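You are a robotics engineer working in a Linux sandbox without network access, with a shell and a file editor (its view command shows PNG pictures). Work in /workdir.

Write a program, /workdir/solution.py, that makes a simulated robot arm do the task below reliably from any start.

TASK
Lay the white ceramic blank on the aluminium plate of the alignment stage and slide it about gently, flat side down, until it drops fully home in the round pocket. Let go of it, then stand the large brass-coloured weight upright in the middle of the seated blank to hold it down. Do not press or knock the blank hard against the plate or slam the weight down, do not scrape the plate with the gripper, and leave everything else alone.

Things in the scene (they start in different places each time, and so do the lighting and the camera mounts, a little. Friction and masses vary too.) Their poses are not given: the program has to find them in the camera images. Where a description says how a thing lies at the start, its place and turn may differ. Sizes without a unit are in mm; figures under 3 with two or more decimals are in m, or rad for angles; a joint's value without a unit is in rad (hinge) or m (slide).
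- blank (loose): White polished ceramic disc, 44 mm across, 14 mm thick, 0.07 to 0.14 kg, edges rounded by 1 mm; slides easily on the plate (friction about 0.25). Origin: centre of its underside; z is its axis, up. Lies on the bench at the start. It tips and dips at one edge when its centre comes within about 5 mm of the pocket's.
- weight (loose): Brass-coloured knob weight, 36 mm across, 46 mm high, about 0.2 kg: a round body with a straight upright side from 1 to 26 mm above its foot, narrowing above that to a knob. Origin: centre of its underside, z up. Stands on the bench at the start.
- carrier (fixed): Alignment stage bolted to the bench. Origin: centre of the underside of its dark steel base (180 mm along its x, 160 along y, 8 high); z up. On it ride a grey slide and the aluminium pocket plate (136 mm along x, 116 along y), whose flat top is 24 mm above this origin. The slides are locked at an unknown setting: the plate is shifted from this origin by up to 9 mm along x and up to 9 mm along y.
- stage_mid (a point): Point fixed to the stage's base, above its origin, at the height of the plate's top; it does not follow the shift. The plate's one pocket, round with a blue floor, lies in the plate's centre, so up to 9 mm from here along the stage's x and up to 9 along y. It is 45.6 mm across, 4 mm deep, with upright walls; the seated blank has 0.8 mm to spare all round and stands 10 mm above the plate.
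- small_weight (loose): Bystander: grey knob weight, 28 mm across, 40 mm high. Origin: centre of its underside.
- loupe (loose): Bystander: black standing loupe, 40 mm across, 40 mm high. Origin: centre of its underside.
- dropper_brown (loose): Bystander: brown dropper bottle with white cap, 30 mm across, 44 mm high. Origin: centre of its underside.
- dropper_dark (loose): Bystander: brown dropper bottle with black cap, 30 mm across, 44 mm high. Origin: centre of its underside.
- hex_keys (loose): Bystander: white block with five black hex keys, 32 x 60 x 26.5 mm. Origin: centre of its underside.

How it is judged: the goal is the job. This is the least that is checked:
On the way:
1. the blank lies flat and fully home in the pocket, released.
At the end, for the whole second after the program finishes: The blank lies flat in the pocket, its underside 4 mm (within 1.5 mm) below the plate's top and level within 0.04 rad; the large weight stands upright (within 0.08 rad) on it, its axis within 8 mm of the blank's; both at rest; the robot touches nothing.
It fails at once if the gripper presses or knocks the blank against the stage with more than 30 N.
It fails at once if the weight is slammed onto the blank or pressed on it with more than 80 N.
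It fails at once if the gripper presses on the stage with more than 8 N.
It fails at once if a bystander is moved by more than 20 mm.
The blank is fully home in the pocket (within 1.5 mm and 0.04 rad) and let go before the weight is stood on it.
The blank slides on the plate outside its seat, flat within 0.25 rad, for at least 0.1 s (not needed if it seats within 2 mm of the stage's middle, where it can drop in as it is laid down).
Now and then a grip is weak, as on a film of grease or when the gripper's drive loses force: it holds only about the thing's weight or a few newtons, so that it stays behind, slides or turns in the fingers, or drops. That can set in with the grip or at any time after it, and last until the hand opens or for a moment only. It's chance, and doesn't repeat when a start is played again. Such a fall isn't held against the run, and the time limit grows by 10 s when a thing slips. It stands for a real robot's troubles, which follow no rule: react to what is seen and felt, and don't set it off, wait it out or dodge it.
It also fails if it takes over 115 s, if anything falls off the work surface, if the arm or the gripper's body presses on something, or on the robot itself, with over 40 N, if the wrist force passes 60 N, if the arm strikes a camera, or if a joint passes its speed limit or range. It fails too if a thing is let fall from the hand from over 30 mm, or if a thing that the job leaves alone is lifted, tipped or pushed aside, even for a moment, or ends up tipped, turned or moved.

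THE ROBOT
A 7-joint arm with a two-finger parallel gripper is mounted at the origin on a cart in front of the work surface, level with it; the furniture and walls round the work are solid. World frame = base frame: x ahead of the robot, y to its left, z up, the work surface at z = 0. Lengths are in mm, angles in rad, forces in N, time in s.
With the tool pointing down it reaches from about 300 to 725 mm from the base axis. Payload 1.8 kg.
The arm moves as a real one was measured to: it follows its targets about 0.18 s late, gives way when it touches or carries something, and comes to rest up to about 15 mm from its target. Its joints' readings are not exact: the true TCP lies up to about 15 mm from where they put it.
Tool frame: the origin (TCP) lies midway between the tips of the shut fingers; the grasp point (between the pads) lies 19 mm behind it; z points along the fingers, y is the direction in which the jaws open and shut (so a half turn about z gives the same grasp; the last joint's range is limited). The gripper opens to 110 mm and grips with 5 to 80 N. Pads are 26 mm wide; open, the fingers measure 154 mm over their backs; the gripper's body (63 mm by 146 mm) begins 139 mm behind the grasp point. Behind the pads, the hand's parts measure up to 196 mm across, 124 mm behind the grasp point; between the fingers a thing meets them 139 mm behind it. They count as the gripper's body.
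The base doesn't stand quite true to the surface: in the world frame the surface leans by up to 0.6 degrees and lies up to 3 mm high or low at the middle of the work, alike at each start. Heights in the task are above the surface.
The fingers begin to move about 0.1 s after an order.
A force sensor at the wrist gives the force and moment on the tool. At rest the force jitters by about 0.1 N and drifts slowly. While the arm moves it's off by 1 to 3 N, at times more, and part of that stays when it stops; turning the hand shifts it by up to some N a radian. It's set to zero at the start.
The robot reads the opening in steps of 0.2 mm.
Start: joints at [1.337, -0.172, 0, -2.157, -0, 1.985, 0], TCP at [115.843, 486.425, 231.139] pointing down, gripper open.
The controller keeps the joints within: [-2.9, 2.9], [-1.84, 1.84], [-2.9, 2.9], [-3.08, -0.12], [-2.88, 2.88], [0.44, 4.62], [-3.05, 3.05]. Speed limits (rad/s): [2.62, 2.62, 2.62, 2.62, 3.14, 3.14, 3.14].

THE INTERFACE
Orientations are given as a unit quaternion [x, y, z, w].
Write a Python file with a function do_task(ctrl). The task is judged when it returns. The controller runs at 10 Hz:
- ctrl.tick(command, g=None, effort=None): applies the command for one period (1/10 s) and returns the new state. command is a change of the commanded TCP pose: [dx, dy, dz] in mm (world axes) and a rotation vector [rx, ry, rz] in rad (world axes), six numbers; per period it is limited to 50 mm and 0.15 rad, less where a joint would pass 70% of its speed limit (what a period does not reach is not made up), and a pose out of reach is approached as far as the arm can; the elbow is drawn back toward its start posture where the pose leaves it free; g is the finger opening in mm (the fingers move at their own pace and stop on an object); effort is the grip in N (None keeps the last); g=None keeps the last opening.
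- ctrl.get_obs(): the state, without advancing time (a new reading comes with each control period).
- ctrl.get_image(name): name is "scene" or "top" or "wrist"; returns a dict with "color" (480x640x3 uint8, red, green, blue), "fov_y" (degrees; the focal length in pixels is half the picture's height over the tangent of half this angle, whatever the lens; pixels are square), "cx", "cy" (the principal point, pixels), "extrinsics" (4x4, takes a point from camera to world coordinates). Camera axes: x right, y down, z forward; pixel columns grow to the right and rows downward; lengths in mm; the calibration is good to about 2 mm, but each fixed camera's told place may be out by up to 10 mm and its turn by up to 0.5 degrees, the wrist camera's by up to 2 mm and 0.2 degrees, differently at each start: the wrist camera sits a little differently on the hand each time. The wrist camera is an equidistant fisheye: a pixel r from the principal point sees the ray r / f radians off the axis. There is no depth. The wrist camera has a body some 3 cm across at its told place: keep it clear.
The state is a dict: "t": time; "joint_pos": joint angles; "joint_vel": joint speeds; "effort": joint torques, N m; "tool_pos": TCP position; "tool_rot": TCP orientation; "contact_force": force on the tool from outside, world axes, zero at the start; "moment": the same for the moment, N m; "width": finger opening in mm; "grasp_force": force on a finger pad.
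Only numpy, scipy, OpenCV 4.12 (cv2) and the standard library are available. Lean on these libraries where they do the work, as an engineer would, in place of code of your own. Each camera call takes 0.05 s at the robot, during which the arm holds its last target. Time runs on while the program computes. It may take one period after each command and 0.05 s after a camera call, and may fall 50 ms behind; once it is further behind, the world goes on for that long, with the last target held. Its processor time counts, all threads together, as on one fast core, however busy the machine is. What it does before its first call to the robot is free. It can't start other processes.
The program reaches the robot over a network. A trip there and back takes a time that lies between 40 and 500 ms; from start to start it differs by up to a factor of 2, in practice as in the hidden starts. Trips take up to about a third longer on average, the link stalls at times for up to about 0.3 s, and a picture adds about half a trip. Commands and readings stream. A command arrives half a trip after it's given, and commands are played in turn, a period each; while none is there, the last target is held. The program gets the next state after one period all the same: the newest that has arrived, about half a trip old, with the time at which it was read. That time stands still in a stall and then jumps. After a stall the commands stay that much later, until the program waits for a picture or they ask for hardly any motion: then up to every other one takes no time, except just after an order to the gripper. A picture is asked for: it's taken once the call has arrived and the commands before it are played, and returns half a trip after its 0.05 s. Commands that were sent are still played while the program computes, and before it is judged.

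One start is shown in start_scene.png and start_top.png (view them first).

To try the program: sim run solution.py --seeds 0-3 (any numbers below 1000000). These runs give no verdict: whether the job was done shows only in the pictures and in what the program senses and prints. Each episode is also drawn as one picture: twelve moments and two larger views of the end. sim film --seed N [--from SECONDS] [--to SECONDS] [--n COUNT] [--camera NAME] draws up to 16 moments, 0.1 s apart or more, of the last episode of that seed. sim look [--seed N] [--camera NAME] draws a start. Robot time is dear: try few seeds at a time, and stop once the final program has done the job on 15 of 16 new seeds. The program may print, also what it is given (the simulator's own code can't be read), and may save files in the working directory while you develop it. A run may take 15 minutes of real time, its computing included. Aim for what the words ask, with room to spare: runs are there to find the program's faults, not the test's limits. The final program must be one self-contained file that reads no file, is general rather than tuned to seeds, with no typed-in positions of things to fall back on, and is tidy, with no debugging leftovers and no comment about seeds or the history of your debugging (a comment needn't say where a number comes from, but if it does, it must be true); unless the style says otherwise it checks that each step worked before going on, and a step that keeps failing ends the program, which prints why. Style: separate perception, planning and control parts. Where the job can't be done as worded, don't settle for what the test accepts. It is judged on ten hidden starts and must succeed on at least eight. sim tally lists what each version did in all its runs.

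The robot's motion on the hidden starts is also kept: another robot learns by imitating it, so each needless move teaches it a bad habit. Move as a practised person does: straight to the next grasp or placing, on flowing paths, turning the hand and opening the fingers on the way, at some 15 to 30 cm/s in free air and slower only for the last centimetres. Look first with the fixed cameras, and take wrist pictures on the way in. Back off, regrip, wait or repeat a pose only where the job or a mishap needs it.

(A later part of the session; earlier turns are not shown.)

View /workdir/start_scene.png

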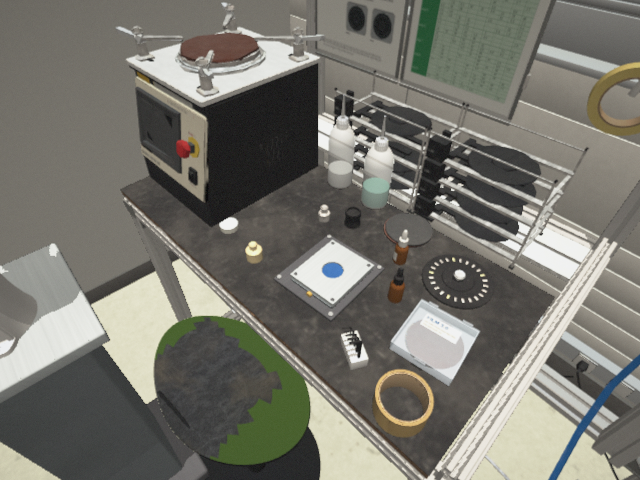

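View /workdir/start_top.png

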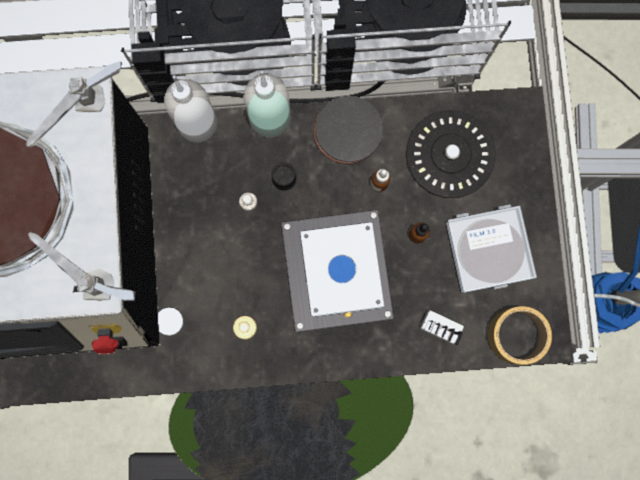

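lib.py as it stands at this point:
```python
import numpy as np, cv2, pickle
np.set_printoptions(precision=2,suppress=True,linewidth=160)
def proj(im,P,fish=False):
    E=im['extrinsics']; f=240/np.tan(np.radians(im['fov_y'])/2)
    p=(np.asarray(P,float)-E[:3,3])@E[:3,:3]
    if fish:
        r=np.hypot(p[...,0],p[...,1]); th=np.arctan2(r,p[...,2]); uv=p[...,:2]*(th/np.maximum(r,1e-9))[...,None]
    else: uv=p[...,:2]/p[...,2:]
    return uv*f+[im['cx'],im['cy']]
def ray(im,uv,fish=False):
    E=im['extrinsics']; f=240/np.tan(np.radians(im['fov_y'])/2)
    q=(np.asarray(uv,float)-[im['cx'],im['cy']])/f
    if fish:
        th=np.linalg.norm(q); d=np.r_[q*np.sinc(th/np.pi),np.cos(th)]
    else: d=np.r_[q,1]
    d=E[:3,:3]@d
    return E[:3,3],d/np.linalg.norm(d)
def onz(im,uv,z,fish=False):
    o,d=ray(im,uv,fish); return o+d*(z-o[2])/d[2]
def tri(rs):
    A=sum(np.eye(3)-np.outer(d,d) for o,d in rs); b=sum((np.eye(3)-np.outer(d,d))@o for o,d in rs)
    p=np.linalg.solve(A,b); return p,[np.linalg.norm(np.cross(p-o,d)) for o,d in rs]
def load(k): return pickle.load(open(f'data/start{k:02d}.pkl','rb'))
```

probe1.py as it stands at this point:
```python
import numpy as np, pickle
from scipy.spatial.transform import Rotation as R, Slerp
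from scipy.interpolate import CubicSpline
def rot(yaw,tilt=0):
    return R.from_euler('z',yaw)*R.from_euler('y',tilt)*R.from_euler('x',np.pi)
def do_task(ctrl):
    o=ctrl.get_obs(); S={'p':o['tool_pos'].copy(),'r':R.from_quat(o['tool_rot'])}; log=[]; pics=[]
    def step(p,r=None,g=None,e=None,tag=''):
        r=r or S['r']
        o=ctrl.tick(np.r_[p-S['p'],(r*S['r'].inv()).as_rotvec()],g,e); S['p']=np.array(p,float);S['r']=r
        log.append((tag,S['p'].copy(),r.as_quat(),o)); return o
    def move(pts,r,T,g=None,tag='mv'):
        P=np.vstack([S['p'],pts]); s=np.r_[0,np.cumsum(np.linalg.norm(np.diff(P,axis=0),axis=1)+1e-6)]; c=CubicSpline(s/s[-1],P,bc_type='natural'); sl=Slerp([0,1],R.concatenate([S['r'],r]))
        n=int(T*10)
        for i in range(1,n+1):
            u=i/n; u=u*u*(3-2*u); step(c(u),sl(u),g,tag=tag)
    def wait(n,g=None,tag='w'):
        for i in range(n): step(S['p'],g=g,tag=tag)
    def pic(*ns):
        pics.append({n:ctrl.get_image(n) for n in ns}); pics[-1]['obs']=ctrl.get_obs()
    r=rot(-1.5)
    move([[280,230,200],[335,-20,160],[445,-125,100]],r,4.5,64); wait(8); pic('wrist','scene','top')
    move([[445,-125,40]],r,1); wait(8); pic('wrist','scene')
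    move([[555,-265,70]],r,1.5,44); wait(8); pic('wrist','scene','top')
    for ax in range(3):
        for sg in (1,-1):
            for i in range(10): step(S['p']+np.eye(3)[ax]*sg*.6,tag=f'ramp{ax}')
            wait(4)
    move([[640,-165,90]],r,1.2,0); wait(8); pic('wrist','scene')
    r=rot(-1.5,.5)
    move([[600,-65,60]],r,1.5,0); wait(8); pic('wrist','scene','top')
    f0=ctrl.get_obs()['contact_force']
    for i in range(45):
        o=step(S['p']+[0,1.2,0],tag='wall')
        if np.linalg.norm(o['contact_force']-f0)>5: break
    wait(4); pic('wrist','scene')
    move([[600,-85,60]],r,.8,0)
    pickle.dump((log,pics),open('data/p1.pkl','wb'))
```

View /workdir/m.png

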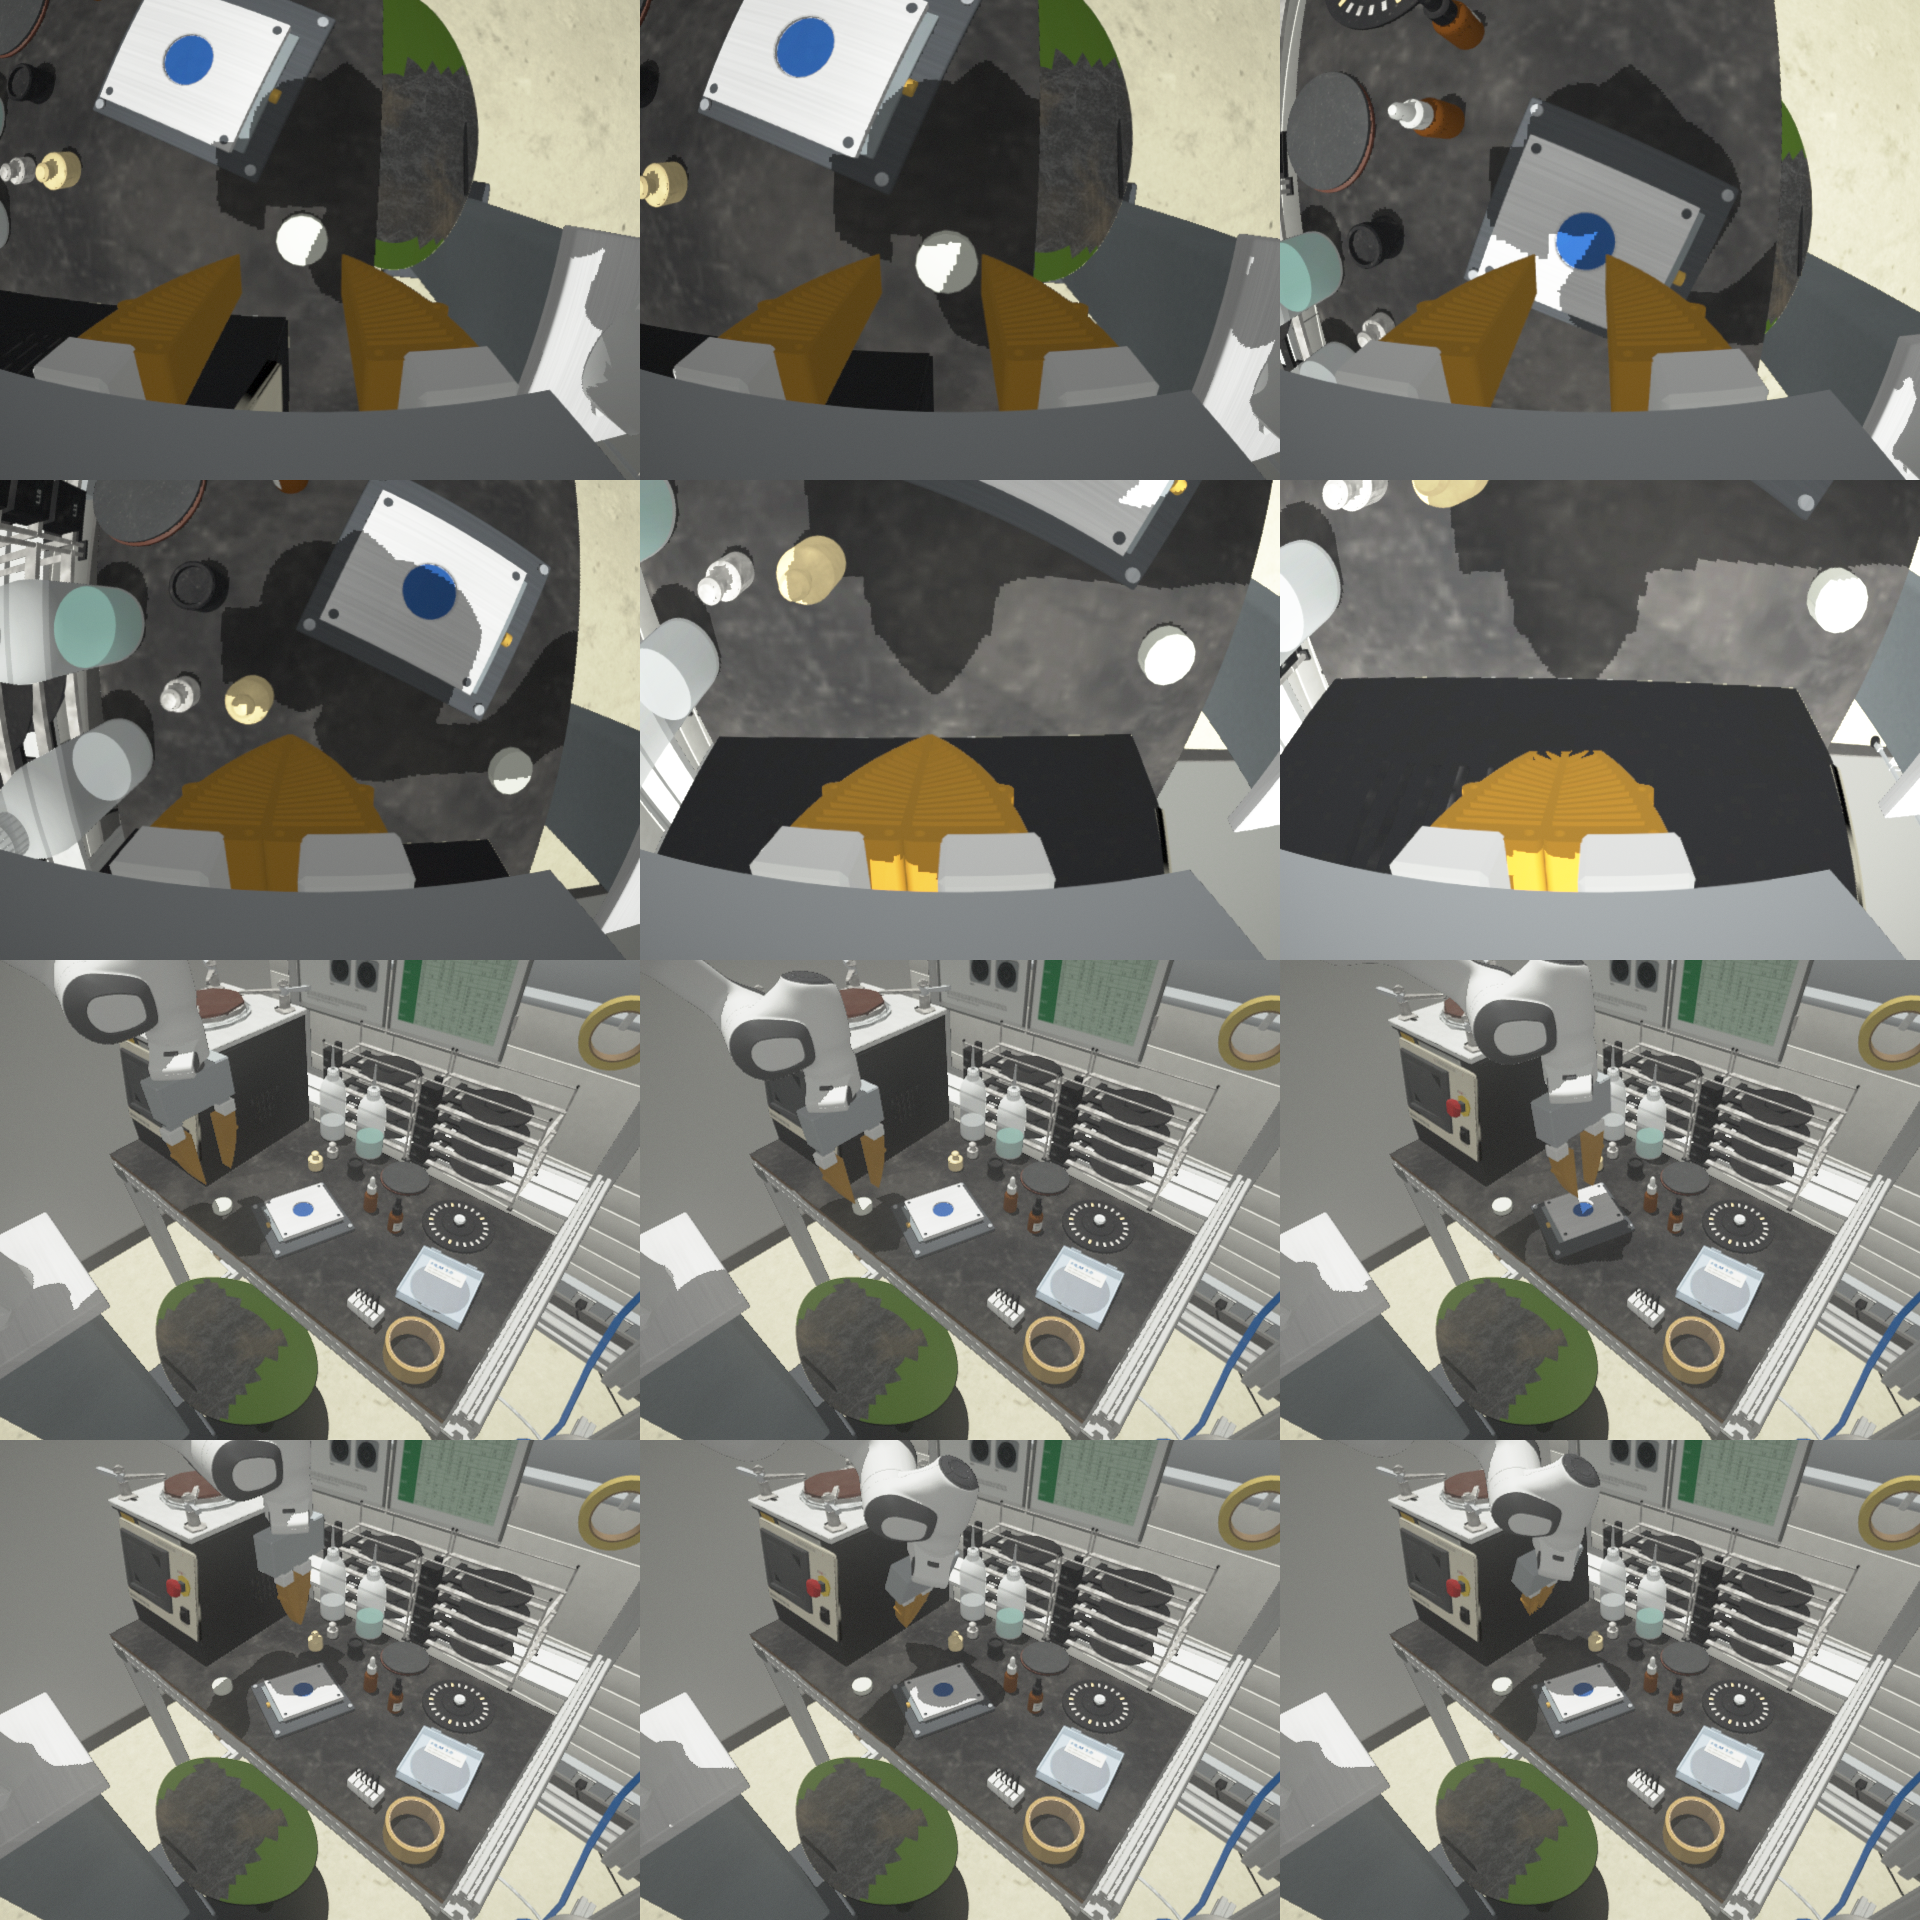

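```bash
cd /workdir; cat >> lib.py <<'E'
from scipy.spatial.transform import Rotation as R
DH=[(0,333,0),(0,0,-1),(0,316,1),(82.5,0,1),(-82.5,384,-1),(0,0,1),(88,0,1)]
def fk(q):
    T=np.eye(4);F=[]
    for (a,d,al),t in zip(DH,q):
        A=np.eye(4);A[:3,:3]=R.from_euler('XZ',[al*np.pi/2,t]).as_matrix();A[:3,3]=R.from_euler('x',al*np.pi/2).apply([a,0,d]);T=T@A;F.append(T)
    p=T[:3,3]+348.3*T[:3,2]
    J=np.array([np.r_[np.cross(f[:3,2],p-f[:3,3]),f[:3,2]] for f in F]).T
    return p,T[:3,:3],J
def plot(series,fn,W=1900,H=170):
    ims=[]
    for name,t,ys in series:
        im=np.full((H,W,3),255,np.uint8); ys=[np.asarray(y,float) for y in ys]
        lo=min(np.nanmin(y) for y in ys); hi=max(np.nanmax(y) for y in ys)+1e-9
        X=lambda t_:((np.asarray(t_)-t[0])/(t[-1]-t[0])*(W-60)+55); Y=lambda y:(H-8-(y-lo)/(hi-lo)*(H-16))
        for s in range(int(t[0])+1,int(t[-1])+1): cv2.line(im,(int(X(s)),0),(int(X(s)),H),(225,225,225)); cv2.putText(im,str(s),(int(X(s)),H-2),0,.35,(90,90,90))
        if lo<0<hi: cv2.line(im,(0,int(Y(0))),(W,int(Y(0))),(150,150,150))
        for y,c in zip(ys,[(0,0,220),(0,150,0),(220,0,0),(0,0,0)]): cv2.polylines(im,[np.c_[X(t),Y(y)].astype(np.int32)],False,c,1,16)
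        cv2.putText(im,'%.1f'%hi,(0,12),0,.4,0);cv2.putText(im,'%.1f'%lo,(0,H-4),0,.4,0);cv2.putText(im,name,(0,H//2),0,.45,0); cv2.line(im,(0,H-1),(W,H-1),0); ims.append(im)
    cv2.imwrite(fn,np.vstack(ims))
E
python3 -c "
from lib import *
log,pics=pickle.load(open('data/p1.pkl','rb'))
t=np.array([l[3]['t'] for l in log]);E=[];V=[]
for tag,p,q,o in log:
    J=fk(o['joint_pos'])[2]
    e=np.r_[p-o['tool_pos'],(R.from_quat(q)*R.from_quat(o['tool_rot']).inv()).as_rotvec()]
    E.append(np.linalg.pinv(J)@e*1000);V.append(o['joint_vel']*1000)
E=np.array(E);V=np.array(V)
plot([(f'j{j+1}',t,[E[:,j].clip(-30,30),V[:,j].clip(-30,30)]) for j in range(7)],'m.png')
a=[cv2.resize(pics[i]['wrist']['color'][190:350,200:400,::-1],None,fx=4,fy=4,interpolation=2) for i in (1,2)]
cv2.imwrite('m2.png',np.vstack([np.hstack(a),np.hstack([cv2.resize(pics[i]['top']['color'][...,::-1],(800,600)) for i in (2,4)])]))
"
```

View /workdir/m.png

View /workdir/m2.png

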